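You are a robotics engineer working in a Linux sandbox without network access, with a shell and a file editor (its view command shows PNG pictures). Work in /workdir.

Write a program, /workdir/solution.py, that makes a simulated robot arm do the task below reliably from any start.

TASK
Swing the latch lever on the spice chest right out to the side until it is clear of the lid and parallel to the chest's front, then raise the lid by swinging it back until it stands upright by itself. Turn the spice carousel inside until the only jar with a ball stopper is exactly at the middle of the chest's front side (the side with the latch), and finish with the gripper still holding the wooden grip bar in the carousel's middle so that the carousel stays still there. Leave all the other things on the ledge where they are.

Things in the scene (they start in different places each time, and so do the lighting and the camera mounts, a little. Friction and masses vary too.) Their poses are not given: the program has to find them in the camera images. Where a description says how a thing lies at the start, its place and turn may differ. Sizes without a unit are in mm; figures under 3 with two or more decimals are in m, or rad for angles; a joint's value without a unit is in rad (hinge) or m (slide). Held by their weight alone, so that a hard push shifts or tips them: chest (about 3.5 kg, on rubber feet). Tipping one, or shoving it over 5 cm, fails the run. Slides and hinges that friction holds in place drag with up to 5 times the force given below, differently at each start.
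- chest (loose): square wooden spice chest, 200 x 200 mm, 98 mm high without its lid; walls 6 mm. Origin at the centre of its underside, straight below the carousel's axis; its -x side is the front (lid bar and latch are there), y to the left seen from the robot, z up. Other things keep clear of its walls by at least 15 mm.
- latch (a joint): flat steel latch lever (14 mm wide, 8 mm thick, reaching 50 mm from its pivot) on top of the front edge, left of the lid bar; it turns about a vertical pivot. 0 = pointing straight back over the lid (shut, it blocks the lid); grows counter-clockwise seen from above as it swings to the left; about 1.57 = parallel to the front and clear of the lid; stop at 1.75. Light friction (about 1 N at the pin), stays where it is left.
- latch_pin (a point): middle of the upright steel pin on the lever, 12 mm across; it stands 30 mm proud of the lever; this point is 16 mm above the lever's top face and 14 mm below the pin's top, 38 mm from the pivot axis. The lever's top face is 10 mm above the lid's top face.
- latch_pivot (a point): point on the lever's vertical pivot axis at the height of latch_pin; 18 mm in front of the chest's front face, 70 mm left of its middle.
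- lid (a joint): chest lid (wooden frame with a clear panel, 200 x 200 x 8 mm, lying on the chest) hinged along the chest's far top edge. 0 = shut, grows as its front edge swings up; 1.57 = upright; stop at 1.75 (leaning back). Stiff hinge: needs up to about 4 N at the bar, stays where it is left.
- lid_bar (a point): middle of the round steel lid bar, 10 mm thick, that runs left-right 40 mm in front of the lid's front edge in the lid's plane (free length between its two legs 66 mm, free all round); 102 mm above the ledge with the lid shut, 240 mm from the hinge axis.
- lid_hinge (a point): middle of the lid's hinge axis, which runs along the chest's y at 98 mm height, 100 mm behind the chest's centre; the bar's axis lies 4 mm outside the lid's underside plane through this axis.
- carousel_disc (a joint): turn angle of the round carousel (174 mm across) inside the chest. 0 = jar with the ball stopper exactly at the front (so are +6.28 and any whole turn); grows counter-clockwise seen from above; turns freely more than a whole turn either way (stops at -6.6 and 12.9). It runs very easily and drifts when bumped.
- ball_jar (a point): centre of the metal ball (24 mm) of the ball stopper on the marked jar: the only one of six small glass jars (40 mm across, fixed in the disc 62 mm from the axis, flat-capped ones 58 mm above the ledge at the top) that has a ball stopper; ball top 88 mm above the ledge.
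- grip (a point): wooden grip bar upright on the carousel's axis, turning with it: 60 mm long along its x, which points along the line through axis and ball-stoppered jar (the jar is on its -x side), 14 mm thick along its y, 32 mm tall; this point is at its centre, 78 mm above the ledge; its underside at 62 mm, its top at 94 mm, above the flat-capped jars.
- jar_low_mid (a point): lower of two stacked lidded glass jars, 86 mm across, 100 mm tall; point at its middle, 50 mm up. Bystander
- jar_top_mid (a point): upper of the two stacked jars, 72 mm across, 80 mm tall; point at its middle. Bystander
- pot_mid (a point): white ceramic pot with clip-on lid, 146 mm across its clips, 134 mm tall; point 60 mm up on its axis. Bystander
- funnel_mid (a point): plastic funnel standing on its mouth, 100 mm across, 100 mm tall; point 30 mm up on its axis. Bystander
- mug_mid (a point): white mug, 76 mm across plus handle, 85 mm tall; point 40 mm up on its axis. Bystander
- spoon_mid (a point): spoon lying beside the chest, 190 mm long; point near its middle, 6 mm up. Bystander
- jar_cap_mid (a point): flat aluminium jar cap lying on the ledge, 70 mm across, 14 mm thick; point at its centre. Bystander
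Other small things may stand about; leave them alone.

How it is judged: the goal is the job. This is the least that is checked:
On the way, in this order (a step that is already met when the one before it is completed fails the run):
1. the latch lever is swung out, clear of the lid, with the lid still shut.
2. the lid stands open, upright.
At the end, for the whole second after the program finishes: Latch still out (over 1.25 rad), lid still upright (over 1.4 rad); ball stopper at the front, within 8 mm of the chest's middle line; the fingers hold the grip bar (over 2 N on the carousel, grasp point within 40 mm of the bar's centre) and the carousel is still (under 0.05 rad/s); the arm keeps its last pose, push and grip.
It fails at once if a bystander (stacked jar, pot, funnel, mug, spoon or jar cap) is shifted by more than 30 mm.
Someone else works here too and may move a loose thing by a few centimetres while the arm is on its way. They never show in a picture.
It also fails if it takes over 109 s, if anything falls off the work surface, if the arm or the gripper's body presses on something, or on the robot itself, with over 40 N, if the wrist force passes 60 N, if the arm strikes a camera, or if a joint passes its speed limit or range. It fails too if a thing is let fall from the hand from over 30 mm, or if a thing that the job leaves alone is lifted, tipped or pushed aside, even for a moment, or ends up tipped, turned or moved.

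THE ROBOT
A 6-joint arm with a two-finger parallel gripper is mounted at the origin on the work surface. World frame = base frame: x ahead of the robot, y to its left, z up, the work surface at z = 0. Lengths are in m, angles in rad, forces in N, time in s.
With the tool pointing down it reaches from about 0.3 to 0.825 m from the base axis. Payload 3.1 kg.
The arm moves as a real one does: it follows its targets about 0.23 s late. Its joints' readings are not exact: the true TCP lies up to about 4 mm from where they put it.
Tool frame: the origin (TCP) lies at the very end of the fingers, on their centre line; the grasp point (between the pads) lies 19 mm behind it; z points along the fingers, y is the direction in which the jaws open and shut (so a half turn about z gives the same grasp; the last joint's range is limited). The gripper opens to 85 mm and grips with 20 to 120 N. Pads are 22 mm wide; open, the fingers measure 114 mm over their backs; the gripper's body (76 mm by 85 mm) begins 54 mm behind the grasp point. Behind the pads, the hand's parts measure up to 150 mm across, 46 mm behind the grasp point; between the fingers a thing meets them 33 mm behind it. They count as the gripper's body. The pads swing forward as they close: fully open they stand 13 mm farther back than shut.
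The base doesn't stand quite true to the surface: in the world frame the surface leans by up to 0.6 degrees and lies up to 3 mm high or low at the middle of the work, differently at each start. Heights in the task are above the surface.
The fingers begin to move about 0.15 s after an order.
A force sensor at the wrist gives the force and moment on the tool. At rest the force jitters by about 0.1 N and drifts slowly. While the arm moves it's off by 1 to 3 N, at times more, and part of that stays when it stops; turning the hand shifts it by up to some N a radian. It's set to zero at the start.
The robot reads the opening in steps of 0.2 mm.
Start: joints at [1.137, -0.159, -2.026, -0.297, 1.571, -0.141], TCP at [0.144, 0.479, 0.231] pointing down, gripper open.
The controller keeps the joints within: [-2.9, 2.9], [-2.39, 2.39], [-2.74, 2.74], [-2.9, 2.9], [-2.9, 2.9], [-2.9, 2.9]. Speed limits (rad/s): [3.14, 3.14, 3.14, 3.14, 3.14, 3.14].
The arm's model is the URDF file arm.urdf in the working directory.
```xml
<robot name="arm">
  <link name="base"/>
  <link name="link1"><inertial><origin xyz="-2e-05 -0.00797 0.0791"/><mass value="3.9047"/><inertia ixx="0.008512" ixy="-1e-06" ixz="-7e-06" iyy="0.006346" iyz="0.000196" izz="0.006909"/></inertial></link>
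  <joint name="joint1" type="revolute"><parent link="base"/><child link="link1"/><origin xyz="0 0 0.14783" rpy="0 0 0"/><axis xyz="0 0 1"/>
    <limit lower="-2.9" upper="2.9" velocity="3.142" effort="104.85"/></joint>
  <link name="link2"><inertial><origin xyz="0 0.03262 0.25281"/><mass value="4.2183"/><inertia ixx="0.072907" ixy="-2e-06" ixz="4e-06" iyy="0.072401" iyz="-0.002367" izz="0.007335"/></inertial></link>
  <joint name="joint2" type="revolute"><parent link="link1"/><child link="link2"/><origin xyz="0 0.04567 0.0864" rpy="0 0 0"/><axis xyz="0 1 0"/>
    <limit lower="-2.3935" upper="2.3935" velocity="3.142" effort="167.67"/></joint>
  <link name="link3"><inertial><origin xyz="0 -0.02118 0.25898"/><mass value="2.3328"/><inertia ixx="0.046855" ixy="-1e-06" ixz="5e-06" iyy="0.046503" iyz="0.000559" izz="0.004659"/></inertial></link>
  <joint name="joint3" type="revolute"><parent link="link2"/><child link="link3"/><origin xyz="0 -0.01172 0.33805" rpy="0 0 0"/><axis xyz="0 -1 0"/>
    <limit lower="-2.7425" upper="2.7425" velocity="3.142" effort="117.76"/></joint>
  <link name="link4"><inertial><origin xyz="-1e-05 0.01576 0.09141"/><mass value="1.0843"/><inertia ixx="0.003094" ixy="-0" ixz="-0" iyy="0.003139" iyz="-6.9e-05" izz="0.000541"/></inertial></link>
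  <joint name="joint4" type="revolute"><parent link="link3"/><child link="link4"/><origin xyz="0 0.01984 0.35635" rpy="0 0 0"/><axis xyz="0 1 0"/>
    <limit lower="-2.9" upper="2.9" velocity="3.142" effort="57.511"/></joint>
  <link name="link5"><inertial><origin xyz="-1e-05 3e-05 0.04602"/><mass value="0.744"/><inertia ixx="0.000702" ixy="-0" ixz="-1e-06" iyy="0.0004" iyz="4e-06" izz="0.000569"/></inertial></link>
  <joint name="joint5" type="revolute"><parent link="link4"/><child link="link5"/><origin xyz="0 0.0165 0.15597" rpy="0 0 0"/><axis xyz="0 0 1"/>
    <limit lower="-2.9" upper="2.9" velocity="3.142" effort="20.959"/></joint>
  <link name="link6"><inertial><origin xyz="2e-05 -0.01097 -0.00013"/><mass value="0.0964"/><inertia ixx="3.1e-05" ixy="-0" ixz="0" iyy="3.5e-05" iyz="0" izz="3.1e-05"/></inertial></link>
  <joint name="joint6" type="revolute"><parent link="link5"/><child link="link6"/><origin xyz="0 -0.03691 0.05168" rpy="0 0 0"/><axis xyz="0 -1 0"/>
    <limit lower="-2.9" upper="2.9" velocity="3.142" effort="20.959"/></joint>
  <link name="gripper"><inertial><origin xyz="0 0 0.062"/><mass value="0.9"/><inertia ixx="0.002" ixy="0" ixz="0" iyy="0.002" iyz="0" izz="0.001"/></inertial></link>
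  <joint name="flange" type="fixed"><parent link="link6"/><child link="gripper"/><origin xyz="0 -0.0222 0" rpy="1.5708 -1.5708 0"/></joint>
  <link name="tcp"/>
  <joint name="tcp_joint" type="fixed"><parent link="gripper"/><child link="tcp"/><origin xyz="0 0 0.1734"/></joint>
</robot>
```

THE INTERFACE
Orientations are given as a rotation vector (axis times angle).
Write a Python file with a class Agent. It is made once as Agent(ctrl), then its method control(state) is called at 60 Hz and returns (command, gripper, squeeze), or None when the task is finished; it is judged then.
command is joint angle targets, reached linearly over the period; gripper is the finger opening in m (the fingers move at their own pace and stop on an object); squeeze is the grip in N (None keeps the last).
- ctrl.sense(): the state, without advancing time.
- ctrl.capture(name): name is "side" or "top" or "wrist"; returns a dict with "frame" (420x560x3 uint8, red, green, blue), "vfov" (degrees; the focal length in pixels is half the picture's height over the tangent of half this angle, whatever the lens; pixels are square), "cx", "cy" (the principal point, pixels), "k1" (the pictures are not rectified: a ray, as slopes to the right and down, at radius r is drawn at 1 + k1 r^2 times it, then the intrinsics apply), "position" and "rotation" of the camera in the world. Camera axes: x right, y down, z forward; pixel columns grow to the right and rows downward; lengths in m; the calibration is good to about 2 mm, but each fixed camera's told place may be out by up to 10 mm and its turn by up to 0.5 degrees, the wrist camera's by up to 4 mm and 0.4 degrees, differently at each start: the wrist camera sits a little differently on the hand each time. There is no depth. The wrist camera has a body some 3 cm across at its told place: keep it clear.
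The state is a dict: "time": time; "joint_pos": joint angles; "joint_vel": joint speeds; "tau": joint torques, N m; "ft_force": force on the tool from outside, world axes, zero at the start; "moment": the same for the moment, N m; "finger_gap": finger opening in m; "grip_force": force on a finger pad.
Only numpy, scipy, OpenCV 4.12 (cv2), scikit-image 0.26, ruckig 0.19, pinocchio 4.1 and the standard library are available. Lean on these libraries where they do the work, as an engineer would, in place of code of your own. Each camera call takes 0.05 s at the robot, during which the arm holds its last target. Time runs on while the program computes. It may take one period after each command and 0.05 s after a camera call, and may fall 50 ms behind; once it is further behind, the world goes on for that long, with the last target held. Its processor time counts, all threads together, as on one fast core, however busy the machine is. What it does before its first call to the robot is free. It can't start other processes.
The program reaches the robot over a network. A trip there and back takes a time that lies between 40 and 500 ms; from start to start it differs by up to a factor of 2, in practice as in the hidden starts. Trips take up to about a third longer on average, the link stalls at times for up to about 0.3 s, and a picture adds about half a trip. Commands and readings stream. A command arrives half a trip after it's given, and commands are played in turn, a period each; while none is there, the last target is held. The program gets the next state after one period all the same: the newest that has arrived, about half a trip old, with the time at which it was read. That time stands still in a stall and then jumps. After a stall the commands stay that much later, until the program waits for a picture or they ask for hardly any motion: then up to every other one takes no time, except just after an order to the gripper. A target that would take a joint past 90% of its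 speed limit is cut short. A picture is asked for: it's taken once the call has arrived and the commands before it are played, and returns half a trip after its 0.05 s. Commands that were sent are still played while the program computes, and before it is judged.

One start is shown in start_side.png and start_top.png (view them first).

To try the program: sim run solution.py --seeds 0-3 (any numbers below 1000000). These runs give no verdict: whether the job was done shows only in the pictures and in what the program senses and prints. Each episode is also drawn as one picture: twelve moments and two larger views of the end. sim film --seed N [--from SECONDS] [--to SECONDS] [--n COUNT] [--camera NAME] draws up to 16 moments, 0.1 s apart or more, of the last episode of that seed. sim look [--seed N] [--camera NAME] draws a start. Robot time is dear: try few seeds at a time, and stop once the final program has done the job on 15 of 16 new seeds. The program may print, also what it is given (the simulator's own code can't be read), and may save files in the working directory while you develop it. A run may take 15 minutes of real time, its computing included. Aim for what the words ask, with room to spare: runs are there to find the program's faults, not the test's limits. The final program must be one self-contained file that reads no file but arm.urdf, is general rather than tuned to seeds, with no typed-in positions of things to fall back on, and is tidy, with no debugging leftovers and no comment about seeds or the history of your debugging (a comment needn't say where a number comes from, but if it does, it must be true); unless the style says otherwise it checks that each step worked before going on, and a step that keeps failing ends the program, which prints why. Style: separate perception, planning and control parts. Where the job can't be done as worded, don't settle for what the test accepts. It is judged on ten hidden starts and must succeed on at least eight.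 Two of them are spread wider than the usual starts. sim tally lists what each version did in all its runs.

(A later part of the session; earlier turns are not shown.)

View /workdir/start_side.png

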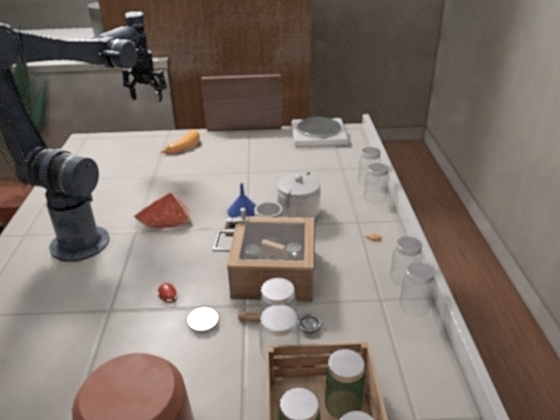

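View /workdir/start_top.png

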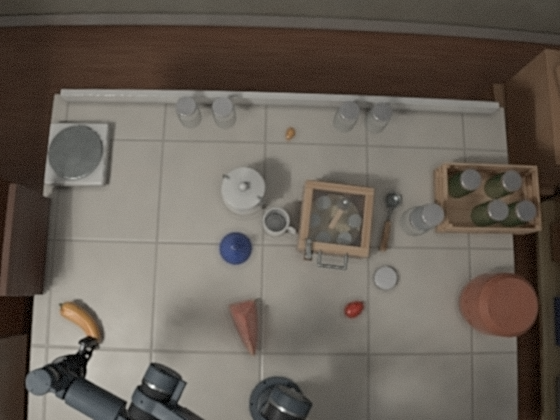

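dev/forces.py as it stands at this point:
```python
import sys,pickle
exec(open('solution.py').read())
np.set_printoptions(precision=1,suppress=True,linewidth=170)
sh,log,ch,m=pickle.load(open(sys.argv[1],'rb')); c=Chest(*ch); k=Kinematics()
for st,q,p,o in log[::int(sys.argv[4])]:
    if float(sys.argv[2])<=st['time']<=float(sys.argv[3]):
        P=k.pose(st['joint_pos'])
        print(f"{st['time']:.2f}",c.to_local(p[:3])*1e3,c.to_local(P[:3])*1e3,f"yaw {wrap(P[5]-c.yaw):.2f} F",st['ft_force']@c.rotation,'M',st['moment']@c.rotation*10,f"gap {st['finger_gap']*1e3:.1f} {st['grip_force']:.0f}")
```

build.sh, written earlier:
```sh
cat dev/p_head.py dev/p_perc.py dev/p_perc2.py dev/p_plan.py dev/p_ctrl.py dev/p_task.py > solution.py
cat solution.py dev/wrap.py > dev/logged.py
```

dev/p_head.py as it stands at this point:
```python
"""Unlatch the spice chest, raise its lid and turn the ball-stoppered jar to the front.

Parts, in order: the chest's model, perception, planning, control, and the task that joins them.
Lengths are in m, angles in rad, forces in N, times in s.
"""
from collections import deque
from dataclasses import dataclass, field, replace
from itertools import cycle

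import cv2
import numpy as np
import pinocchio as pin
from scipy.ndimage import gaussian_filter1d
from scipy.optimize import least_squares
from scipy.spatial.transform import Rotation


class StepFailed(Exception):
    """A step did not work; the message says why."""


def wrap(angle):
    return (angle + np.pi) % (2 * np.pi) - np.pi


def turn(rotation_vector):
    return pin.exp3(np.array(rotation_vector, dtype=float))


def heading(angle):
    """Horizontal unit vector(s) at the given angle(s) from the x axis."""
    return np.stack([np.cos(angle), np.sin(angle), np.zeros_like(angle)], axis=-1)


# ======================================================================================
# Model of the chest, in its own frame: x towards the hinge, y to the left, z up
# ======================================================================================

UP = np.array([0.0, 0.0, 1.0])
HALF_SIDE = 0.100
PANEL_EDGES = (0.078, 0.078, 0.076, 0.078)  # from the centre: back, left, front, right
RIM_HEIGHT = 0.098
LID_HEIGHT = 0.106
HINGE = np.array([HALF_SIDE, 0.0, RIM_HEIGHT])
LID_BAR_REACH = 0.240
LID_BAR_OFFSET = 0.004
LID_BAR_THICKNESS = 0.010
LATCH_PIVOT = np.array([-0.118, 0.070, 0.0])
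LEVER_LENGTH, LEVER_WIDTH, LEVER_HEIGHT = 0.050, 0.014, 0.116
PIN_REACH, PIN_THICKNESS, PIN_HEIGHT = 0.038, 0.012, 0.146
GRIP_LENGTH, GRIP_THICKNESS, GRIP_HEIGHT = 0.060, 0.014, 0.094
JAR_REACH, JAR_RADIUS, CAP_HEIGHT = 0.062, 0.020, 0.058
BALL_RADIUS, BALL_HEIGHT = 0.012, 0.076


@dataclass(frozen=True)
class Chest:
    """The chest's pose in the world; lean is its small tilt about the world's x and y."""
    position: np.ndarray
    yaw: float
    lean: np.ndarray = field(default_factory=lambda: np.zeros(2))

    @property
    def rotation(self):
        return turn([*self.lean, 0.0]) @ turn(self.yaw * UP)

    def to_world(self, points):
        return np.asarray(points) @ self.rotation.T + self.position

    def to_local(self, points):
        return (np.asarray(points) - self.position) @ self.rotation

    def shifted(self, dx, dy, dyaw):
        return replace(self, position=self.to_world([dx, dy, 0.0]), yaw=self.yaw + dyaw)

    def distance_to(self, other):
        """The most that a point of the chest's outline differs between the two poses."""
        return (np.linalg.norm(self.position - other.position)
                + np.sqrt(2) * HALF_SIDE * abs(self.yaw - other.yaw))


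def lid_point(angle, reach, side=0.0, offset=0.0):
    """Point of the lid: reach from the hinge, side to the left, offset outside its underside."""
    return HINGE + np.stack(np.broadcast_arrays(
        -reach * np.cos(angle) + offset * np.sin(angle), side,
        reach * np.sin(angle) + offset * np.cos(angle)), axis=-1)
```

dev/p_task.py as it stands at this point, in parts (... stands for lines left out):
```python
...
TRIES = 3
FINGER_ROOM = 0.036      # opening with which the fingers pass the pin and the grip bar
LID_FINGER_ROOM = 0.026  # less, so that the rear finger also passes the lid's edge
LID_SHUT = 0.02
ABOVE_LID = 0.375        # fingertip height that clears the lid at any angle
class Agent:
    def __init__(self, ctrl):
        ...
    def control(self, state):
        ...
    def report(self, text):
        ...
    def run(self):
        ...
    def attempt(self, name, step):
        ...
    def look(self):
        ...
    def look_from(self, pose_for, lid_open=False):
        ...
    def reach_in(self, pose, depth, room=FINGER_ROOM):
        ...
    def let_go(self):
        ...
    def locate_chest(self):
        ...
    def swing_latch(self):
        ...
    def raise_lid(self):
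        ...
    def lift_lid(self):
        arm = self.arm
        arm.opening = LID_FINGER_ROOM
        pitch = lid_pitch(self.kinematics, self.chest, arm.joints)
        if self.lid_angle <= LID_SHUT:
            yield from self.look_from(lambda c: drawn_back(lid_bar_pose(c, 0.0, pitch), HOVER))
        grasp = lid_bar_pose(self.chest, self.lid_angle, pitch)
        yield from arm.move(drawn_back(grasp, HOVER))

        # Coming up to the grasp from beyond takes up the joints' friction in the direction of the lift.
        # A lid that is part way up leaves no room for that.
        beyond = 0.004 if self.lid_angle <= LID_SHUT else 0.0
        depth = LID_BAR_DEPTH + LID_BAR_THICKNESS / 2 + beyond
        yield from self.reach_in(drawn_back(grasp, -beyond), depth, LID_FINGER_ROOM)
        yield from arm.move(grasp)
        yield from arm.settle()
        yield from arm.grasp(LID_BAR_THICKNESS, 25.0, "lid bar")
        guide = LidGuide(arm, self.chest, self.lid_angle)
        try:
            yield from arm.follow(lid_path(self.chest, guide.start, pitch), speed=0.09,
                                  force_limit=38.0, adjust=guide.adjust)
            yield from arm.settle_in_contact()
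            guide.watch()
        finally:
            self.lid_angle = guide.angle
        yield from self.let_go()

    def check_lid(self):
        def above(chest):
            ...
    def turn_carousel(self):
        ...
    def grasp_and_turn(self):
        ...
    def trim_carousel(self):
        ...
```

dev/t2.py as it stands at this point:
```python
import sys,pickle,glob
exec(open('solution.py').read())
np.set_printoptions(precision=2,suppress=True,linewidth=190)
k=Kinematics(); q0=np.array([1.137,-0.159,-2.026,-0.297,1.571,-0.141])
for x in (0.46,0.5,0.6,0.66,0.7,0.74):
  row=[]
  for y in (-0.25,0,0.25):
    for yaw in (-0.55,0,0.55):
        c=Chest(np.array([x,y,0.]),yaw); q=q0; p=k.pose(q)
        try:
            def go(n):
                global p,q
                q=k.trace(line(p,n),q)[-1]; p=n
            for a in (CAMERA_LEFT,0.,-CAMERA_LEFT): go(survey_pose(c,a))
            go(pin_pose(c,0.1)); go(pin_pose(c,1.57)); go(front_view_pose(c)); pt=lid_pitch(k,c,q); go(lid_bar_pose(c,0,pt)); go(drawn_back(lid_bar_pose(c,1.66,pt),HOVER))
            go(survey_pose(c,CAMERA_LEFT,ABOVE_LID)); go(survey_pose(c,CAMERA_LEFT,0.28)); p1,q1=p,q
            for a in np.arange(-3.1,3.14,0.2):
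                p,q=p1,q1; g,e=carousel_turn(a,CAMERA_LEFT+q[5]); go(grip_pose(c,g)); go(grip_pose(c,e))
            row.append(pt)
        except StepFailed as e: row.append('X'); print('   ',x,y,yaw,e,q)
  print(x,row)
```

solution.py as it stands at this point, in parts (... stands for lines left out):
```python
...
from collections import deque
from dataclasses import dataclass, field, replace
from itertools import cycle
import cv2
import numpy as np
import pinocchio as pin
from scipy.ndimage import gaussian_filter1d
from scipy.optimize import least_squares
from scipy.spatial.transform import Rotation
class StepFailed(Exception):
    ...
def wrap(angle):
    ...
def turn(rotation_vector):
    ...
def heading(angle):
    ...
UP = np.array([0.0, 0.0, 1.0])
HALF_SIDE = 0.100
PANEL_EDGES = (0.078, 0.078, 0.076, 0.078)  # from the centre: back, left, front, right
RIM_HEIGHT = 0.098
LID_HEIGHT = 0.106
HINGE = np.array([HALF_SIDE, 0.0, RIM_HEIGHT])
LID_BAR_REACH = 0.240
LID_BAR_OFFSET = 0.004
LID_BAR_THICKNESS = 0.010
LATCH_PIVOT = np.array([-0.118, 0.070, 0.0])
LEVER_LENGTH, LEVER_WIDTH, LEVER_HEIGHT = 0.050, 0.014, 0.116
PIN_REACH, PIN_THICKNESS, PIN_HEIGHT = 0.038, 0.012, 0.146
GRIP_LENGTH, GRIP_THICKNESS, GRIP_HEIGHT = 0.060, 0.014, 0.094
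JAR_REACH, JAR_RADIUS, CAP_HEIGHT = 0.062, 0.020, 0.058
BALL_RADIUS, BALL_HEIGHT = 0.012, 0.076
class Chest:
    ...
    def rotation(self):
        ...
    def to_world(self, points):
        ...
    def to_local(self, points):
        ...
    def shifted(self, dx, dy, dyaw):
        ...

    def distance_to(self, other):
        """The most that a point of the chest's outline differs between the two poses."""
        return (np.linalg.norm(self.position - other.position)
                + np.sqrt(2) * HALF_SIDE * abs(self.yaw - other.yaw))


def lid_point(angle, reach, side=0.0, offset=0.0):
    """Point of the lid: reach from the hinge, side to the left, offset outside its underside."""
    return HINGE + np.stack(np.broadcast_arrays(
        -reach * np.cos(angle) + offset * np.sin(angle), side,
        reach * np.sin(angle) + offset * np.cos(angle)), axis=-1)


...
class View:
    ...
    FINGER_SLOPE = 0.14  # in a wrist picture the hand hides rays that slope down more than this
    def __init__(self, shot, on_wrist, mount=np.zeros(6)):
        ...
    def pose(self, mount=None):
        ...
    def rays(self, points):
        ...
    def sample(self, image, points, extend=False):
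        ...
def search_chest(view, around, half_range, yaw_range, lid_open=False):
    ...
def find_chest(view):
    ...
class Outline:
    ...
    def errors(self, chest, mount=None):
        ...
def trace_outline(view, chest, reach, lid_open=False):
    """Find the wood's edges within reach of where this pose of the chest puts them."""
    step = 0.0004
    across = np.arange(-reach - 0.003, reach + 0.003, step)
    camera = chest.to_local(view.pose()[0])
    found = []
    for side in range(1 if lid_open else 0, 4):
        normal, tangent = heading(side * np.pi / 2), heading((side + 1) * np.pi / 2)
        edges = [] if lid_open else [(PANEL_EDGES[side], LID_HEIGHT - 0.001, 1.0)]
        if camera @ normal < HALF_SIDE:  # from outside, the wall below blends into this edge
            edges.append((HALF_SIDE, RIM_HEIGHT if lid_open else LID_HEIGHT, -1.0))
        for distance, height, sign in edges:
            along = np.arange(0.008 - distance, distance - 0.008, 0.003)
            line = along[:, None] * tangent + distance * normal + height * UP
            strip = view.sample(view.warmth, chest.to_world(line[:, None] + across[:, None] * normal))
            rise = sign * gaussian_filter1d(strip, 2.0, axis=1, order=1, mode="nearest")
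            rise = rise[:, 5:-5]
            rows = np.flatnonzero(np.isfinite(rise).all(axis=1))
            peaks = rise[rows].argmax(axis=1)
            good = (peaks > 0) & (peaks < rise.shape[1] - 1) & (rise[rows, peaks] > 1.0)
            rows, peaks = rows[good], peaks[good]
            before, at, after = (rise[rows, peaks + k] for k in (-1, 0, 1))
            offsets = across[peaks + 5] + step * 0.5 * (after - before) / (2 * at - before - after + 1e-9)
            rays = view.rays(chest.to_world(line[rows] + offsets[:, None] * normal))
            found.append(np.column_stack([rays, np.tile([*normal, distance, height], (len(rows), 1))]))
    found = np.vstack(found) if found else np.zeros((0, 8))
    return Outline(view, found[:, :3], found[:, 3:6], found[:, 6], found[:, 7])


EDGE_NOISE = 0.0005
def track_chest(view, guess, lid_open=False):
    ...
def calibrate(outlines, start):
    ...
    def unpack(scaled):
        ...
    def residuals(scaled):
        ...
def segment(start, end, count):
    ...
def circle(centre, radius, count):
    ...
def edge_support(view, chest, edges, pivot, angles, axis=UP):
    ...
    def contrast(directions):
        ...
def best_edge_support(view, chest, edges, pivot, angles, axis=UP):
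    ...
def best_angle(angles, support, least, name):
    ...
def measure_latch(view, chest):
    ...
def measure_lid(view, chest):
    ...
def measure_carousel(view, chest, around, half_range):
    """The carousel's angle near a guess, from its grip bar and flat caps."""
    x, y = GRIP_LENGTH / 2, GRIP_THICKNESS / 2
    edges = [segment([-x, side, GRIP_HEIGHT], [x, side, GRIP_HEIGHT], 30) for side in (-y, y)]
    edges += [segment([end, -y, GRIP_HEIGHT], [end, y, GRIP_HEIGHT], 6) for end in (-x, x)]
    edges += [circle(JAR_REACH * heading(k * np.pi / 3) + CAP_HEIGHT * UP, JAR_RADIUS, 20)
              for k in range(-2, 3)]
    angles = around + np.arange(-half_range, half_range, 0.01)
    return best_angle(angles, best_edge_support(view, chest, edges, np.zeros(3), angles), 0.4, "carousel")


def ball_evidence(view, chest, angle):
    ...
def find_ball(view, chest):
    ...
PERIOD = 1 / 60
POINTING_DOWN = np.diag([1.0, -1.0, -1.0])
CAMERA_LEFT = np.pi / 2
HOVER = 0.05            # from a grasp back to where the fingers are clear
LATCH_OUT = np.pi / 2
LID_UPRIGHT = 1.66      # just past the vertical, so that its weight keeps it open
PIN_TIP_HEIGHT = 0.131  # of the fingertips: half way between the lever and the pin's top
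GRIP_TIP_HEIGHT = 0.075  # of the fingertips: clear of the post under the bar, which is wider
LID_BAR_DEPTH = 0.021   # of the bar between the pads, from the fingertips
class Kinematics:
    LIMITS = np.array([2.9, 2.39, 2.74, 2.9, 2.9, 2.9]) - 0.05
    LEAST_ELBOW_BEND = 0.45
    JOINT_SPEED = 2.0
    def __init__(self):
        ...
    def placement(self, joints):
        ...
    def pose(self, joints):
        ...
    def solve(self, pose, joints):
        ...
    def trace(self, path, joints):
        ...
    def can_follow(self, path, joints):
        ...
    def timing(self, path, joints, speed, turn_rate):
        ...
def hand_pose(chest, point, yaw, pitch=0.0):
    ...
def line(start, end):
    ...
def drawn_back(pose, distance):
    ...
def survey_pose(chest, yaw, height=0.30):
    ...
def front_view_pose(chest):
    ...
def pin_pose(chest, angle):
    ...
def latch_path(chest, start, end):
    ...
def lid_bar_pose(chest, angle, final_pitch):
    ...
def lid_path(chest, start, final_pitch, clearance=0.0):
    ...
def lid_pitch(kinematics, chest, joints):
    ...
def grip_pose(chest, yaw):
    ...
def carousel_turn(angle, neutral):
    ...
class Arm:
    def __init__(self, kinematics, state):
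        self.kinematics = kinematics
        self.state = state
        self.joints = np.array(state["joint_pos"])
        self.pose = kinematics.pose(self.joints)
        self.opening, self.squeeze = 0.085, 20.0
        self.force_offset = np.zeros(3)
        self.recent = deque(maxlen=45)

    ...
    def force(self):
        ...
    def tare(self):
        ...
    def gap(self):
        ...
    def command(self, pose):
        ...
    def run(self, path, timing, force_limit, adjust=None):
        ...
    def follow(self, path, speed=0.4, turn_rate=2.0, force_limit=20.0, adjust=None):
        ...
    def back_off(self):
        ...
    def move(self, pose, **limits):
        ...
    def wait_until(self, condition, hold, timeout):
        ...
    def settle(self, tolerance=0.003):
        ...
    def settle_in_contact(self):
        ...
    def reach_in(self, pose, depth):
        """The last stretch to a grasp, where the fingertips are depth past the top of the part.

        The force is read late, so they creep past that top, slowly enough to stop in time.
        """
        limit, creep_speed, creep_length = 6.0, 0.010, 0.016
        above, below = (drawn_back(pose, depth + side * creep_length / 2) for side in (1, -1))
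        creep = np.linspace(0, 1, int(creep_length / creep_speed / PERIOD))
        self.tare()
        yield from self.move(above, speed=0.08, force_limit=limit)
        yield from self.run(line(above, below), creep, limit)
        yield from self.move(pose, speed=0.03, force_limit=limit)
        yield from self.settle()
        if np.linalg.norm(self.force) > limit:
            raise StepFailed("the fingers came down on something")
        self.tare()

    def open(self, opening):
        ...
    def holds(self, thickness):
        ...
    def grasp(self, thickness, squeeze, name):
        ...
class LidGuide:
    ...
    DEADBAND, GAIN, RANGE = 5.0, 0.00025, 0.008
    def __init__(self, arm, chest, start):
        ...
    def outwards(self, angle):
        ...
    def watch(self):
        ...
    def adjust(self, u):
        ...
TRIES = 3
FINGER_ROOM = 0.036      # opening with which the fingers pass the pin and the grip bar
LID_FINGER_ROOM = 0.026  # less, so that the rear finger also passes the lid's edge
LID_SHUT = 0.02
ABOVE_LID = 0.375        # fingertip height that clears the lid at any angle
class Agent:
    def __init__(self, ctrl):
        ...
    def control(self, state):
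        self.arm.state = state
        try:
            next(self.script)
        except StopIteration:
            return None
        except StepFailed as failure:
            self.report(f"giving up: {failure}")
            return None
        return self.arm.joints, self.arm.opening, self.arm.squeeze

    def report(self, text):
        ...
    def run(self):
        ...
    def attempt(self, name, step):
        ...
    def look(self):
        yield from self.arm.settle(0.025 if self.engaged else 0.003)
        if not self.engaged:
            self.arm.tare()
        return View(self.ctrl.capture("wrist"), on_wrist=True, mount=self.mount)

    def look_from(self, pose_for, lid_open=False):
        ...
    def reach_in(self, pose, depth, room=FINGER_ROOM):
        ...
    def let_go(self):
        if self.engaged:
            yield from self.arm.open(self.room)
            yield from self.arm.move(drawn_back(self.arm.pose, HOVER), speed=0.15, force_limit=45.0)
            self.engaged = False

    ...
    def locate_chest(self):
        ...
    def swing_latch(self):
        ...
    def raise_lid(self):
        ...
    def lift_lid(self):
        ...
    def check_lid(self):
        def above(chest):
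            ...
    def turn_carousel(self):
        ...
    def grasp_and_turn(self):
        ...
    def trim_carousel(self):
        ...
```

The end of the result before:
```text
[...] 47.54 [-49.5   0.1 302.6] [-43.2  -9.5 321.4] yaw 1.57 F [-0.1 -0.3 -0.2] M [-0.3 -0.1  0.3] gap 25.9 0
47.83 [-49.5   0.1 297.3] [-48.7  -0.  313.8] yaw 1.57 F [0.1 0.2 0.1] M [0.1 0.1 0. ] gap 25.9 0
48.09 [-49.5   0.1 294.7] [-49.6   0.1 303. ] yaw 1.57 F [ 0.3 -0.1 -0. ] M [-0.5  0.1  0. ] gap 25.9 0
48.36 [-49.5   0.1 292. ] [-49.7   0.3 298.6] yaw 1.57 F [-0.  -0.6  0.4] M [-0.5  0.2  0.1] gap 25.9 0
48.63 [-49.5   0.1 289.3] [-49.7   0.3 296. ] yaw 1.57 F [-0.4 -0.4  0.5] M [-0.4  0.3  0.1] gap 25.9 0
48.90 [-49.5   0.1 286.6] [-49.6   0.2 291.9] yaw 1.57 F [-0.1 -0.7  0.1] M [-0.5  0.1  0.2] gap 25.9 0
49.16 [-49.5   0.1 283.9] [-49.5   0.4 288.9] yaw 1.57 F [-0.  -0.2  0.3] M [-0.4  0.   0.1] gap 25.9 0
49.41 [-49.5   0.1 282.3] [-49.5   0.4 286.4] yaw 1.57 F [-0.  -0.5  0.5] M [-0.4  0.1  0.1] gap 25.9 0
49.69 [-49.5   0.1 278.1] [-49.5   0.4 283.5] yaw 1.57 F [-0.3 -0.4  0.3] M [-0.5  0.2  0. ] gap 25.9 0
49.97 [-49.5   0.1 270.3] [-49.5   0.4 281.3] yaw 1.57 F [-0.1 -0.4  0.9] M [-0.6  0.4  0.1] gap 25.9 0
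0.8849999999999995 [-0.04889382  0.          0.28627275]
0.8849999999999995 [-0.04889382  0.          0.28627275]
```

```bash
cd /workdir; python3 dev/forces.py data/r_1799222400.58.pkl 42.3 43.0 1 | cut -c1-110
```

```text
42.31 [-48.9  -0.7 315.6] [-19.1 -43.1 364.2] yaw 1.56 F [ 0.1 -0.8 -0.1] M [-0.7 -0.1  0.3] gap 25.9 0
42.33 [-49.1  -0.4 315.2] [-19.9 -42.7 362.8] yaw 1.56 F [-0.1 -0.5  0.3] M [-0.6 -0.2  0. ] gap 25.9 0
42.34 [-49.3  -0.2 314.9] [-20.7 -42.2 361.3] yaw 1.56 F [-0.2 -0.3  0.3] M [-0.7  0.2  0.1] gap 25.9 0
42.36 [-49.4  -0.  314.7] [-21.6 -41.6 359.7] yaw 1.56 F [ 0.5 -0.8  0.1] M [-0.7 -0.2  0.1] gap 25.9 0
42.38 [-49.5   0.1 314.6] [-22.7 -41.2 357.9] yaw 1.56 F [ 0.3 -5.7 -0. ] M [-4.6  0.1  0.2] gap 25.9 0
42.39 [-49.5   0.1 314.5] [-23.7 -39.4 356.2] yaw 1.56 F [ 0.9 -0.1 -0.4] M [-0.2 -0.3  0.2] gap 25.9 0
42.41 [-49.5   0.1 314.5] [-24.7 -37.8 354.2] yaw 1.56 F [ 0.8 -0.3 -0.6] M [-0.6 -0.3  0.1] gap 25.9 0
42.42 [-49.5   0.1 314.5] [-25.9 -36.1 352.3] yaw 1.56 F [ 0.2 -0.4 -0.8] M [-0.3 -0.2  0.2] gap 25.9 0
42.44 [-49.5   0.1 314.5] [-27.  -34.4 350.3] yaw 1.56 F [-0.2 -0.1 -0.4] M [-0.3  0.2 -0. ] gap 25.9 0
42.46 [-49.5   0.1 314.5] [-28.1 -32.7 348.3] yaw 1.56 F [-0.  -0.4 -0.4] M [-0.3 -0.2  0.3] gap 25.9 0
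42.48 [-49.5   0.1 314.5] [-29.3 -31.  346.2] yaw 1.56 F [-0.2 -0.2 -0.1] M [-0.5  0.2  0. ] gap 25.9 0
42.49 [-49.5   0.1 314.4] [-30.5 -29.3 344.2] yaw 1.56 F [-0.2 -0.9 -0.6] M [-0.6 -0.   0.2] gap 25.9 0
42.51 [-49.5   0.1 314.2] [-31.6 -27.7 342.1] yaw 1.56 F [-0.5 -0.4  0. ] M [-0.3  0.1  0. ] gap 25.9 0
42.52 [-49.5   0.1 313.8] [-32.2 -26.8 341.1] yaw 1.56 F [-0.4 -0.7 -0.1] M [-0.3  0.   0.1] gap 25.9 0
42.52 [-49.5   0.1 313.2] [-32.2 -26.8 341.1] yaw 1.56 F [-0.4 -0.7 -0.1] M [-0.3  0.   0.1] gap 25.9 0
42.53 [-49.5   0.1 312.5] [-33.4 -25.1 339.1] yaw 1.56 F [-0.6  0.3 -0. ] M [-0.1  0.1 -0. ] gap 25.9 0
42.55 [-49.5   0.1 311.5] [-34.5 -23.5 337.1] yaw 1.56 F [-0.6  0.3 -0. ] M [-0.3 -0.   0.2] gap 25.9 0
42.57 [-49.5   0.1 310.4] [-35.6 -21.9 335.1] yaw 1.56 F [-0.5  0.2  0.5] M [-0.6  0.1  0.2] gap 25.9 0
42.60 [-49.5   0.1 309.2] [-37.8 -18.6 331.5] yaw 1.56 F [-0.4  0.2 -0.3] M [-0.4  0.2  0.1] gap 25.9 0
42.62 [-49.5   0.1 307.9] [-38.8 -17.  329.8] yaw 1.57 F [-0.4 -0.2 -0.1] M [-0.4  0.3  0.2] gap 25.9 0
42.63 [-49.5   0.1 306.5] [-39.8 -15.3 328.1] yaw 1.57 F [ 0.1 -0.3  0. ] M [-0.4  0.2  0.1] gap 25.9 0
42.66 [-49.5   0.1 305.2] [-41.1 -12.9 325.9] yaw 1.57 F [-0.4 -0.1 -0.2] M [-0.4  0.3  0. ] gap 25.9 0
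42.67 [-49.5   0.1 303.9] [-42.  -11.2 324.5] yaw 1.57 F [ 0.   0.3 -0.3] M [-0.3  0.2 -0. ] gap 25.9 0
42.69 [-49.5   0.1 302.6] [-42.8  -9.6 323.3] yaw 1.57 F [-0.1  0.1 -0.6] M [-0.6  0.2  0.3] gap 25.9 0
42.71 [-49.5   0.1 301.5] [-43.5  -8.  322.2] yaw 1.57 F [-0.   0.4 -0.5] M [-0.1  0.1  0.1] gap 25.9 0
42.73 [-49.5   0.1 300.6] [-44.2  -6.1 321.1] yaw 1.57 F [ 0.1  0.6 -0.6] M [0.  0.1 0.2] gap 25.9 0
42.74 [-49.5   0.1 300.6] [-44.7  -4.6 320.3] yaw 1.57 F [-0.3  7.9  0.4] M [ 6.2  0.1 -0. ] gap 25.9 0
42.76 [-49.5   0.1 301.5] [-45.2  -5.  319.6] yaw 1.57 F [ 0.2 -0.5  0.1] M [-0.8 -0.   0.1] gap 25.9 0
42.77 [-49.5   0.1 302.6] [-45.4  -5.  319.2] yaw 1.57 F [ 0.  -0.8 -0.4] M [-0.7  0.1  0.2] gap 25.9 0
42.77 [-49.5   0.1 303.9] [-45.6  -4.9 318.9] yaw 1.57 F [-0.2 -0.8 -0.3] M [-0.7  0.2  0.2] gap 25.9 0
42.79 [-49.5   0.1 305.2] [-46.   -4.7 318.3] yaw 1.57 F [-0.3 -0.8  0.1] M [-0.7  0.2  0.2] gap 25.9 0
42.81 [-49.5   0.1 306.5] [-46.3  -4.4 317.8] yaw 1.57 F [-0.4 -0.4 -0. ] M [-0.4  0.1  0. ] gap 25.9 0
42.83 [-49.5   0.1 307.9] [-46.6  -3.9 317.3] yaw 1.57 F [-0.2 -0.6 -0. ] M [-0.4  0.1  0.1] gap 25.9 0
42.83 [-49.5   0.1 309.2] [-46.6  -3.9 317.3] yaw 1.57 F [-0.2 -0.6 -0. ] M [-0.4  0.1  0.1] gap 25.9 0
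42.84 [-49.5   0.1 310.4] [-46.9  -3.5 316.9] yaw 1.57 F [-0.1 -0.2 -0. ] M [-0.2 -0.   0.1] gap 25.9 0
42.86 [-49.5   0.1 311.5] [-47.2  -3.1 316.5] yaw 1.57 F [-0.3 -0.3 -0.3] M [-0.4  0.   0. ] gap 25.9 0
42.88 [-49.5   0.1 312.5] [-47.4  -2.7 316. ] yaw 1.57 F [ 0.1 -0.4 -0.3] M [-0.3 -0.2  0.2] gap 25.9 0
42.92 [-49.5   0.1 313.2] [-48.   -1.8 314.6] yaw 1.57 F [ 0.4 -0.1  0.2] M [-0.1 -0.1  0.2] gap 25.9 0
42.94 [-49.5   0.1 313.8] [-48.2  -1.7 314. ] yaw 1.57 F [ 0.5 -0.2  0.5] M [-0.2 -0.2  0.1] gap 25.9 0
42.95 [-49.5   0.1 314.2] [-48.2  -1.6 313.8] yaw 1.57 F [ 0.4 -0.3  0.4] M [-0.4 -0.1  0.2] gap 25.9 0
42.96 [-49.5   0.1 314.4] [-48.3  -1.6 313.5] yaw 1.57 F [-0.1 -0.3  0.3] M [-0.4  0.1  0.1] gap 25.9 0
42.98 [-49.5   0.1 314.5] [-48.4  -1.4 312.9] yaw 1.57 F [-0.3  0.1  0.1] M [-0.3 -0.1  0.1] gap 25.9 0
42.99 [-49.5   0.1 314.5] [-48.5  -1.3 312.1] yaw 1.57 F [0.2 0.1 0.2] M [-0.2 -0.   0.1] gap 25.9 0
```

```bash
cd /workdir; python3 - <<'E'
def sub(f,a,b):
    s=open(f).read(); assert a in s,(f,a); open(f,'w').write(s.replace(a,b))
def between(f,a,b,new):
    s=open(f).read(); i=s.index(a); j=s.index(b,i) if b else len(s); open(f,'w').write(s[:i]+new+s[j:])
P='dev/p_ctrl.py'
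between(P,"        self.force_offset = np.zeros(3)","    @property\n    def gap",'''        self.force_readings = deque([state["ft_force"]], maxlen=3)
        self.force_offset = np.zeros(3)
        self.recent = deque(maxlen=45)

    def update(self, state):
        if state["time"] > self.state["time"]:
            self.force_readings.append(state["ft_force"])
        self.state = state

    @property
    def force(self):
        """The force on the hand, without the lone spikes that come when a joint reverses."""
        return np.median(self.force_readings, axis=0) - self.force_offset

    def tare(self):
        """Take the present reading as no force; call it only while the hand touches nothing."""
        self.force_offset = self.force_offset + self.force

''')
sub(P,'''        self.tare()
        yield from self.move(above''','''        yield from self.settle()
        self.tare()
        yield from self.move(above''')
P='dev/p_task.py'
sub(P,"        self.arm.state = state\n","        self.arm.update(state)\n")
sub(P,'''        yield from self.arm.settle(0.025 if self.engaged else 0.003)
        if not self.engaged:
''','''        if self.engaged:
            yield from self.arm.settle_in_contact()
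        else:
            yield from self.arm.settle()
''')
between('dev/p_head.py',"def lid_point",None,'''def lid_point(angle, reach, offset=0.0):
    """Point on the lid's middle line: reach from the hinge, offset outside its underside."""
    return HINGE + turn([0.0, angle, 0.0]) @ [-reach, 0.0, offset]


''')
P='dev/p_perc.py'
sub(P,"            offsets = across[peaks + 5] + step * 0.5 * (after - before) / (2 * at - before - after + 1e-9)\n","            fraction = 0.5 * (after - before) / (2 * at - before - after + 1e-9)\n            offsets = across[peaks + 5] + step * fraction\n")
sub(P,"line = along[:, None] * tangent","edge = along[:, None] * tangent"); sub(P,"(line[:, None]","(edge[:, None]"); sub(P,"(line[rows]","(edge[rows]")
sub('dev/p_perc2.py','''    return best_angle(angles, best_edge_support(view, chest, edges, np.zeros(3), angles), 0.4, "carousel")''','''    support = best_edge_support(view, chest, edges, np.zeros(3), angles)
    return best_angle(angles, support, 0.4, "carousel")''')
E
sh dev/build.sh; sed -n 328,560p solution.py; sim run solution.py --seeds 100-103
```

```text
                 for y in (-HALF_SIDE, -left, left, HALF_SIDE)]
        edges += [segment([x, -left, face], [x, left, face], 30)
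                  for x in (-2 * HALF_SIDE, -HALF_SIDE - front, back - HALF_SIDE)]
        supports.append(best_edge_support(view, chest, edges, HINGE, angles, axis=(0.0, 1.0, 0.0)))
    x, _, z = chest.to_local(view.pose()[0]) - HINGE
    return best_angle(angles, np.where(angles < np.arctan2(z, -x), *supports), 0.3, "lid")


def measure_carousel(view, chest, around, half_range):
    """The carousel's angle near a guess, from its grip bar and flat caps."""
    x, y = GRIP_LENGTH / 2, GRIP_THICKNESS / 2
    edges = [segment([-x, side, GRIP_HEIGHT], [x, side, GRIP_HEIGHT], 30) for side in (-y, y)]
    edges += [segment([end, -y, GRIP_HEIGHT], [end, y, GRIP_HEIGHT], 6) for end in (-x, x)]
    edges += [circle(JAR_REACH * heading(k * np.pi / 3) + CAP_HEIGHT * UP, JAR_RADIUS, 20)
              for k in range(-2, 3)]
    angles = around + np.arange(-half_range, half_range, 0.01)
    support = best_edge_support(view, chest, edges, np.zeros(3), angles)
    return best_angle(angles, support, 0.4, "carousel")


def ball_evidence(view, chest, angle):
    """How much the jar that would bear the ball at this carousel angle shows a ball's outline."""
    centre = chest.to_world(-JAR_REACH * heading(angle) + BALL_HEIGHT * UP)
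    sight = centre - view.pose()[0]
    right = np.cross(sight, [1.0, 0.0, 0.0])
    down = np.cross(sight, right)
    right, down = right / np.linalg.norm(right), down / np.linalg.norm(down)
    spokes = heading(np.arange(36) * np.pi / 18)[:, :2] @ np.array([right, down])
    radii = BALL_RADIUS + np.arange(-0.002, 0.0021, 0.001)
    rings = view.sample(view.rgb, centre + radii[:, None, None] * spokes)
    steps = np.linalg.norm(rings[2:] - rings[:-2], axis=-1).max(axis=0)
    return float(np.percentile(steps, 35))


def find_ball(view, chest):
    """The carousel's angle: the grip bar gives it to half a turn, and the ball settles the rest."""
    angle = measure_carousel(view, chest, 0.0, np.pi / 2 + 0.1)
    here, opposite = (ball_evidence(view, chest, a) for a in (angle, angle + np.pi))
    if not max(here, opposite) > 1.5 * min(here, opposite) or np.isnan(here + opposite):
        raise StepFailed("the ball stopper cannot be told from the flat caps")
    return wrap(angle if here > opposite else angle + np.pi)


# ======================================================================================
# Planning
#
# A hand pose is (x, y, z, tilt about x, tilt about y, yaw) in the world, for the fingertips;
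# yaw is the direction of the tool's x, on which side the camera sits. A path maps 0..1 to poses.
# ======================================================================================

PERIOD = 1 / 60
POINTING_DOWN = np.diag([1.0, -1.0, -1.0])
CAMERA_LEFT = np.pi / 2

HOVER = 0.05            # from a grasp back to where the fingers are clear
LATCH_OUT = np.pi / 2
LID_UPRIGHT = 1.66      # just past the vertical, so that its weight keeps it open
PIN_TIP_HEIGHT = 0.131  # of the fingertips: half way between the lever and the pin's top
GRIP_TIP_HEIGHT = 0.075  # of the fingertips: clear of the post under the bar, which is wider
LID_BAR_DEPTH = 0.021   # of the bar between the pads, from the fingertips


class Kinematics:
    LIMITS = np.array([2.9, 2.39, 2.74, 2.9, 2.9, 2.9]) - 0.05
    LEAST_ELBOW_BEND = 0.45
    JOINT_SPEED = 2.0

    def __init__(self):
        self.model = pin.buildModelFromUrdf("arm.urdf")
        self.data = self.model.createData()
        self.tcp = self.model.getFrameId("tcp")

    def placement(self, joints):
        pin.framesForwardKinematics(self.model, self.data, joints)
        return self.data.oMf[self.tcp]

    def pose(self, joints):
        tcp = self.placement(joints)
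        yaw = np.arctan2(tcp.rotation[1, 0], tcp.rotation[0, 0])
        tilt = pin.log3(tcp.rotation @ POINTING_DOWN @ turn(-yaw * UP))
        return np.array([*tcp.translation, *tilt[:2], yaw])

    def solve(self, pose, joints):
        """The joint angles for a pose, starting from some near them."""
        rotation = turn([*pose[3:5], 0.0]) @ turn(pose[5] * UP) @ POINTING_DOWN
        for _ in range(30):
            tcp = self.placement(joints)
            error = np.concatenate([pose[:3] - tcp.translation, pin.log3(rotation @ tcp.rotation.T)])
            if abs(error).max() < 1e-6:
                if (abs(joints) < self.LIMITS).all() and -joints[2] > self.LEAST_ELBOW_BEND:
                    return joints
                break
            jacobian = pin.computeFrameJacobian(self.model, self.data, joints, self.tcp,
                                                pin.LOCAL_WORLD_ALIGNED)
            step = np.linalg.solve(jacobian.T @ jacobian + 1e-6 * np.eye(6), jacobian.T @ error)
            joints = joints + step * min(1.0, 0.3 / abs(step).max())
        raise StepFailed(f"the hand cannot reach {np.round(pose, 3)}")

    def trace(self, path, joints):
        """The joint angles along a path; fails if any of it is out of reach."""
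        knots = []
        for u in np.linspace(0, 1, 21):
            joints = self.solve(path(u), joints)
            knots.append(joints)
        return np.array(knots)

    def can_follow(self, path, joints):
        try:
            self.trace(path, joints)
        except StepFailed:
            return False
        return True

    def timing(self, path, joints, speed, turn_rate):
        """A minimum-jerk run along the path, one value per period, within the given peak speeds."""
        knots = self.trace(path, joints)
        steps = np.diff([path(u) for u in np.linspace(0, 1, len(knots))], axis=0)
        slowest = max(np.linalg.norm(steps[:, :3], axis=1).max() / speed,
                      abs(steps[:, 5]).max() / turn_rate,
                      abs(np.diff(knots, axis=0)).max() / self.JOINT_SPEED)
        length = np.linalg.norm(steps[:, :3], axis=1).sum()
        duration = max(1.875 * slowest * len(steps), np.sqrt(5.8 * length / 0.8), 0.3)
        t = np.linspace(0, 1, int(duration / PERIOD) + 1)[1:]
        return t ** 3 * (10 - 15 * t + 6 * t ** 2)


def hand_pose(chest, point, yaw, pitch=0.0):
    """The world pose for a point and yaw in the chest's frame; pitch points the fingers backwards."""
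    tilt = chest.lean - pitch * heading(chest.yaw + np.pi / 2)[:2]
    return np.array([*chest.to_world(point), *tilt, chest.yaw + yaw])


def line(start, end):
    return lambda u: start + u * (end - start)


def drawn_back(pose, distance):
    """The pose moved back along the fingers."""
    return pose + np.concatenate([turn([*pose[3:5], 0.0]) @ UP * distance, np.zeros(3)])


def survey_pose(chest, yaw, height=0.30):
    """A view of the whole chest, with the camera a little to one side of its middle."""
    return hand_pose(chest, [-0.015, 0.0, height] - 0.045 * heading(yaw), yaw)


def front_view_pose(chest):
    """A close view of the latch and the lid bar."""
    return hand_pose(chest, [-0.125, 0.0, 0.18], CAMERA_LEFT)


def pin_pose(chest, angle):
    """Fingers on either side of the latch pin, the jaws opening the way it swings."""
    return hand_pose(chest, LATCH_PIVOT + PIN_REACH * heading(angle) + PIN_TIP_HEIGHT * UP, angle)


def latch_path(chest, start, end):
    return lambda u: pin_pose(chest, start + u * (end - start))


def lid_bar_pose(chest, angle, final_pitch):
    """Fingers in front of and behind the lid bar. It turns between the pads, so the hand need not."""
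    pitch = final_pitch * angle / LID_UPRIGHT
    bar = lid_point(angle, LID_BAR_REACH, offset=LID_BAR_OFFSET)
    return drawn_back(hand_pose(chest, bar, CAMERA_LEFT, pitch), -LID_BAR_DEPTH)


def lid_path(chest, start, final_pitch, clearance=0.0):
    return lambda u: drawn_back(lid_bar_pose(chest, start + u * (LID_UPRIGHT - start), final_pitch),
                                clearance)


def lid_pitch(kinematics, chest, joints):
    """The least final pitch of the hand with which the arc, and drawing back from it, is in reach."""
    for pitch in (0.0, 0.15, 0.3, 0.45, 0.6):
        if all(kinematics.can_follow(lid_path(chest, 0.0, pitch, clearance), joints)
               for clearance in (0.0, HOVER + 0.015)):
            return pitch
    raise StepFailed("the upright lid is out of reach")


def grip_pose(chest, yaw):
    return hand_pose(chest, GRIP_TIP_HEIGHT * UP, yaw)


def carousel_turn(angle, neutral):
    """Hand yaws (grasp, end) that turn the ball to the front, which an end of zero means.

    neutral is the yaw at the middle of the wrist's range. Where that range is too short,
    the bar is taken the other way round and brought a quarter turn nearer.
    """
    if abs(angle - neutral) < 2.45:
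        return angle, 0.0
    grasp = angle - np.sign(angle) * np.pi
    return grasp, grasp - np.sign(angle) * np.pi / 2


# ======================================================================================
# Control
#
# Each motion is a generator that sets the commands and yields once per control period.
# ======================================================================================

class Arm:
    def __init__(self, kinematics, state):
        self.kinematics = kinematics
        self.state = state
        self.joints = np.array(state["joint_pos"])
        self.pose = kinematics.pose(self.joints)
        self.opening, self.squeeze = 0.085, 20.0
        self.force_readings = deque([state["ft_force"]], maxlen=3)
        self.force_offset = np.zeros(3)
        self.recent = deque(maxlen=45)

    def update(self, state):
        if state["time"] > self.state["time"]:
            self.force_readings.append(state["ft_force"])
        self.state = state

    @property
    def force(self):
        """The force on the hand, without the lone spikes that come when a joint reverses."""
        return np.median(self.force_readings, axis=0) - self.force_offset

    def tare(self):
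        """Take the present reading as no force; call it only while the hand touches nothing."""
        self.force_offset = self.force_offset + self.force

    @property
    def gap(self):
        return self.state["finger_gap"]

    def command(self, pose):
seed 100: ran (68.88 s, 0.99 s of it while the program computed)
  peaks (forces smoothed over 0.04 s; joint_speed as a share of its limit): {'wrist_N': 12.7, 'joint_speed': 0.62}
  printed:
    [  8.6 s] chest at [0.535 0.131 0.002], turned -0.28 rad; latch at 0.08 rad
    [ 22.4 s] latch out at 1.60 rad
    [ 41.2 s] lid upright at 1.67 rad
    [ 43.7 s] carousel at -2.38 rad
    [ 58.5 s] carousel at -0.81 rad
    [ 67.4 s] done: carousel held at 0.01 rad
seed 101: ran (56.36 s, 0.88 s of it while the program computed)
  peaks (forces smoothed over 0.04 s; joint_speed as a share of its limit): {'wrist_N': 16.27, 'joint_speed': 0.6}
  printed:
    [  9.4 s] chest at [ 0.613 -0.047  0.002], turned 0.16 rad; latch at 0.03 rad
    [ 24.0 s] latch out at 1.57 rad
    [ 42.9 s] lid upright at 1.67 rad
    [ 45.3 s] carousel at 1.45 rad
    [ 54.9 s] done: carousel held at 0.01 rad
seed 102: ran (56.36 s, 0.88 s of it while the program computed)
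  peaks (forces smoothed over 0.04 s; joint_speed as a share of its limit): {'wrist_N': 14.2, 'joint_speed': 0.6}
  printed:
    [  9.3 s] chest at [ 0.594  0.069 -0.001], turned -0.00 rad; latch at 0.16 rad
    [ 23.9 s] latch out at 1.58 rad
    [ 42.9 s] lid upright at 1.66 rad
    [ 45.4 s] carousel at 1.30 rad
    [ 54.9 s] done: carousel held at 0.00 rad
seed 103: ran (60.23 s, 0.87 s of it while the program computed)
  peaks (forces smoothed over 0.04 s; joint_speed as a share of its limit): {'wrist_N': 18.64, 'joint_speed': 0.62}
  printed:
    [  9.4 s] chest at [0.581 0.01  0.   ], turned 0.21 rad; latch at 0.01 rad
    [ 23.9 s] latch out at 1.55 rad
    [ 42.6 s] lid upright at 1.67 rad
    [ 45.1 s] carousel at -2.26 rad
    [ 58.8 s] done: carousel held at 0.00 rad
seed 100 drawn, picture: /workdir/pics/film_29_100.png
seed 101 drawn, picture: /workdir/pics/film_29_101.png
seed 102 drawn, picture: /workdir/pics/film_29_102.png
seed 103 drawn, picture: /workdir/pics/film_29_103.png
4 run
```

```bash
cd /workdir; python3 - <<'E'
def sub(f,a,b):
    s=open(f).read(); assert a in s,(f,a); open(f,'w').write(s.replace(a,b))
def between(f,a,b,new):
    s=open(f).read(); i=s.index(a); j=s.index(b,i) if b else len(s); open(f,'w').write(s[:i]+new+s[j:])
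P='dev/p_plan.py'
between(P,"def lid_bar_pose","def grip_pose",'''def lid_bar_pose(chest, angle, pitches):
    """Fingers in front of and behind the lid bar. It turns between the pads, so the hand need not.

    pitches are those of the hand with the lid shut and with it upright.
    """
    pitch = np.interp(angle, (0.0, LID_UPRIGHT), pitches)
    bar = lid_point(angle, LID_BAR_REACH, offset=LID_BAR_OFFSET)
    return drawn_back(hand_pose(chest, bar, CAMERA_LEFT, pitch), -LID_BAR_DEPTH)


def lid_path(chest, start, pitches, clearance=0.0):
    return lambda u: drawn_back(lid_bar_pose(chest, start + u * (LID_UPRIGHT - start), pitches), clearance)


def lid_pitches(kinematics, chest, joints):
    """The least pitches of the hand that keep the bar's arc, and some room about it, in reach."""
    for pitches in product((0.0, -0.1, -0.2), (0.0, 0.15, 0.3, 0.45)):
        if all(kinematics.can_follow(lid_path(chest, 0.0, pitches, clearance), joints)
               for clearance in (-0.015, HOVER + 0.015)):
            return pitches
    raise StepFailed("the lid bar's arc is out of reach")


''')
sub(P,"    return lambda u: drawn_back(lid_bar_pose(chest, start + u * (LID_UPRIGHT - start), pitches), clearance)\n",'''    def path(u):
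        return drawn_back(lid_bar_pose(chest, start + u * (LID_UPRIGHT - start), pitches), clearance)
    return path
''')
sub(P,"    JOINT_SPEED = 2.0\n","    JOINT_SPEED = 2.0\n    ACCELERATION = 0.8\n")
sub(P,"        duration = max(1.875 * slowest * len(steps), np.sqrt(5.8 * length / 0.8), 0.3)","        # Minimum jerk peaks at 1.875 times the mean speed, and at 5.8 length / duration^2.\n        duration = max(1.875 * slowest * len(steps), np.sqrt(5.8 * length / self.ACCELERATION), 0.3)")
for a,b in (("HOVER = 0.05            #","HOVER = 0.05             #"),("LID_UPRIGHT = 1.66      # just past the vertical, so that its weight keeps it open","LID_UPRIGHT = 1.66       # just past the vertical, so that its weight does not pull it shut"),("0.131  #","0.131   #"),("0.021   #","0.021    #")): sub(P,a,b)
sub('dev/p_head.py',"import cycle","import cycle, product")
P='dev/p_task.py'
sub(P,"pitch = lid_pitch(","pitches = lid_pitches("); sub(P,", pitch)",", pitches)")
E
sh dev/build.sh; sed -i 's/lid_pitch(/lid_pitches(/; s/go(lid_bar_pose(c,0,pt));/go(drawn_back(lid_bar_pose(c,0,pt),HOVER)); go(lid_bar_pose(c,0,pt)); go(lid_bar_pose(c,0.8,pt));/; s/(0.46,0.5,0.6,0.66,0.7,0.74)/(0.46,0.49,0.52,0.66,0.7)/; s/(-0.25,0,0.25)/(-0.2,0,0.25)/; s/(-0.55,0,0.55)/(-0.5,0,0.5)/' dev/t2.py; python3 dev/t2.py
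cat dev/logged.py > dev/faults.py; echo 'def lid_pitches(*a): return (-0.2,0.3)' >> dev/faults.py; sim run dev/faults.py --seeds 6
```

```text
    0.46 -0.2 0.5 the hand cannot reach [ 0.34 -0.24  0.17  0.    0.    2.07] [-0.69 -0.61 -2.61 -0.43  1.57 -2.76]
0.46 [(0.0, 0.0), (0.0, 0.0), 'X', (-0.1, 0.0), (-0.2, 0.0), (-0.1, 0.0), (0.0, 0.0), (0.0, 0.0), (0.0, 0.0)]
0.49 [(0.0, 0.0), (0.0, 0.0), (-0.1, 0.0), (0.0, 0.0), (-0.1, 0.0), (0.0, 0.0), (0.0, 0.0), (0.0, 0.0), (0.0, 0.0)]
0.52 [(0.0, 0.0), (0.0, 0.0), (0.0, 0.0), (0.0, 0.0), (0.0, 0.0), (0.0, 0.0), (0.0, 0.0), (0.0, 0.0), (0.0, 0.0)]
0.66 [(0.0, 0.15), (0.0, 0.15), (0.0, 0.15), (0.0, 0.15), (0.0, 0.15), (0.0, 0.15), (0.0, 0.15), (0.0, 0.15), (0.0, 0.15)]
0.7 [(0.0, 0.3), (0.0, 0.3), (0.0, 0.3), (0.0, 0.15), (0.0, 0.15), (0.0, 0.15), (0.0, 0.3), (0.0, 0.3), (0.0, 0.3)]
seed 6: ran (59.99 s, 1.16 s of it while the program computed)
  peaks (forces smoothed over 0.04 s; joint_speed as a share of its limit): {'wrist_N': 14.19, 'joint_speed': 0.6}
  printed:
            track [5.2 1.3] -1 n 424 in 0.49
            track [-1.1  0.1] -4 n 422 in 0.39
            track [1.1 1. ] 7 n 422 in 0.31
            latch 0.23 top 0.60 lead 0.42
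    [ 10.1 s] chest at [ 0.622 -0.026  0.005], turned 0.15 rad; latch at 0.23 rad
            track [ 0.9 -0.1] 1 n 177 in 0.99
            latch 0.23 top 0.50 lead 0.31
            track [0.4 0.7] -1 n 122 in 1.00
            latch 1.59 top 0.64 lead 0.37
    [ 25.0 s] latch out at 1.59 rad
            track [0.3 0.3] 2 n 95 in 0.98
            track [-1.2 -1. ] -2 n 179 in 1.00
            lid 1.68 top 0.53 lead 0.21
    [ 44.2 s] lid upright at 1.68 rad
            track [0.6 0.2] 1 n 179 in 1.00
            carousel -1.32 top 0.83 lead 0.38
            ball 4.5
            ball 29.5
    [ 46.8 s] carousel at 1.82 rad
            carousel 1.83 top 0.78 lead 0.55
            carousel 0.00 top 0.76 lead 0.61
    [ 57.9 s] done: carousel held at 0.00 rad
    data/r_1799222609.60.pkl
seed 6 drawn, picture: /workdir/pics/film_30_6.png
1 run
```

```bash
cd /workdir; md5sum solution.py; sim run solution.py --seeds 200-207
```

```text
60bd2b1d1cfdaad8a32628a6d7cf0b8e  solution.py
seed 200: ran (61.45 s, 0.84 s of it while the program computed)
  peaks (forces smoothed over 0.04 s; joint_speed as a share of its limit): {'wrist_N': 17.45, 'joint_speed': 0.62}
  printed:
    [  9.7 s] chest at [ 0.578 -0.013  0.002], turned -0.19 rad; latch at 0.26 rad
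    [ 25.1 s] latch out at 1.57 rad
    [ 44.5 s] lid upright at 1.67 rad
    [ 47.1 s] carousel at -1.84 rad
    [ 60.0 s] done: carousel held at 0.00 rad
seed 201: ran (75.15 s, 0.97 s of it while the program computed)
  peaks (forces smoothed over 0.04 s; joint_speed as a share of its limit): {'wrist_N': 16.45, 'joint_speed': 0.62}
  printed:
    [ 10.6 s] chest at [ 0.607 -0.129 -0.001], turned -0.02 rad; latch at 0.11 rad
    [ 25.9 s] latch out at 1.59 rad
    [ 45.5 s] lid upright at 1.66 rad
    [ 48.2 s] carousel at 2.65 rad
    [ 62.1 s] carousel at 1.08 rad
    [ 73.6 s] done: carousel held at -0.01 rad
seed 202: ran (57.41 s, 0.81 s of it while the program computed)
  peaks (forces smoothed over 0.04 s; joint_speed as a share of its limit): {'wrist_N': 15.51, 'joint_speed': 0.61}
  printed:
    [  9.9 s] chest at [ 0.592 -0.128 -0.001], turned 0.11 rad; latch at 0.05 rad
    [ 24.0 s] latch out at 1.59 rad
    [ 43.0 s] lid upright at 1.66 rad
    [ 45.4 s] carousel at 1.90 rad
    [ 55.9 s] done: carousel held at -0.01 rad
seed 203: ran (58.11 s, 0.85 s of it while the program computed)
  peaks (forces smoothed over 0.04 s; joint_speed as a share of its limit): {'wrist_N': 14.04, 'joint_speed': 0.59}
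  printed:
    [  9.4 s] chest at [0.586 0.049 0.001], turned 0.27 rad; latch at 0.08 rad
    [ 24.3 s] latch out at 1.56 rad
    [ 43.5 s] lid upright at 1.66 rad
    [ 46.0 s] carousel at 1.89 rad
    [ 56.6 s] done: carousel held at 0.01 rad
seed 204: ran (75.16 s, 1.68 s of it while the program computed)
  peaks (forces smoothed over 0.04 s; joint_speed as a share of its limit): {'wrist_N': 16.48, 'joint_speed': 0.62}
  printed:
    [  9.7 s] chest at [0.615 0.096 0.003], turned -0.16 rad; latch at 0.15 rad
    [ 24.9 s] latch out at 1.59 rad
    [ 44.5 s] could not raise the lid: the lid cannot be made out in the wrist picture
    [ 46.2 s] lid upright at 1.67 rad
    [ 48.8 s] carousel at 2.76 rad
    [ 62.3 s] carousel at 1.19 rad
    [ 73.7 s] done: carousel held at 0.00 rad
seed 205: ran (60.59 s, 0.85 s of it while the program computed)
  peaks (forces smoothed over 0.04 s; joint_speed as a share of its limit): {'wrist_N': 12.54, 'joint_speed': 0.62}
  printed:
    [ 10.3 s] chest at [ 0.605 -0.142  0.003], turned 0.07 rad; latch at 0.02 rad
    [ 24.9 s] latch out at 1.57 rad
    [ 43.9 s] lid upright at 1.66 rad
    [ 46.3 s] carousel at -1.89 rad
    [ 59.1 s] done: carousel held at 0.01 rad
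seed 206: ran (59.46 s, 0.81 s of it while the program computed)
  peaks (forces smoothed over 0.04 s; joint_speed as a share of its limit): {'wrist_N': 12.25, 'joint_speed': 0.6}
  printed:
    [  9.8 s] chest at [ 0.587 -0.069 -0.   ], turned -0.15 rad; latch at 0.02 rad
    [ 25.5 s] latch out at 1.59 rad
    [ 45.0 s] lid upright at 1.66 rad
    [ 47.5 s] carousel at 1.56 rad
    [ 58.0 s] done: carousel held at 0.01 rad
seed 207: ran (73.53 s, 1.02 s of it while the program computed)
  peaks (forces smoothed over 0.04 s; joint_speed as a share of its limit): {'wrist_N': 13.02, 'joint_speed': 0.62}
  printed:
    [  9.6 s] chest at [0.573 0.028 0.004], turned 0.10 rad; latch at 0.22 rad
    [ 24.4 s] latch out at 1.58 rad
    [ 44.0 s] lid upright at 1.68 rad
    [ 46.6 s] carousel at -2.81 rad
    [ 61.8 s] carousel at -1.25 rad
    [ 72.0 s] done: carousel held at 0.00 rad
seed 200 drawn, picture: /workdir/pics/film_38_200.png
seed 201 drawn, picture: /workdir/pics/film_38_201.png
seed 202 drawn, picture: /workdir/pics/film_38_202.png
seed 203 drawn, picture: /workdir/pics/film_38_203.png
seed 204 drawn, picture: /workdir/pics/film_38_204.png
seed 205 drawn, picture: /workdir/pics/film_38_205.png
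seed 206 drawn, picture: /workdir/pics/film_38_206.png
seed 207 drawn, picture: /workdir/pics/film_38_207.png
8 run
```

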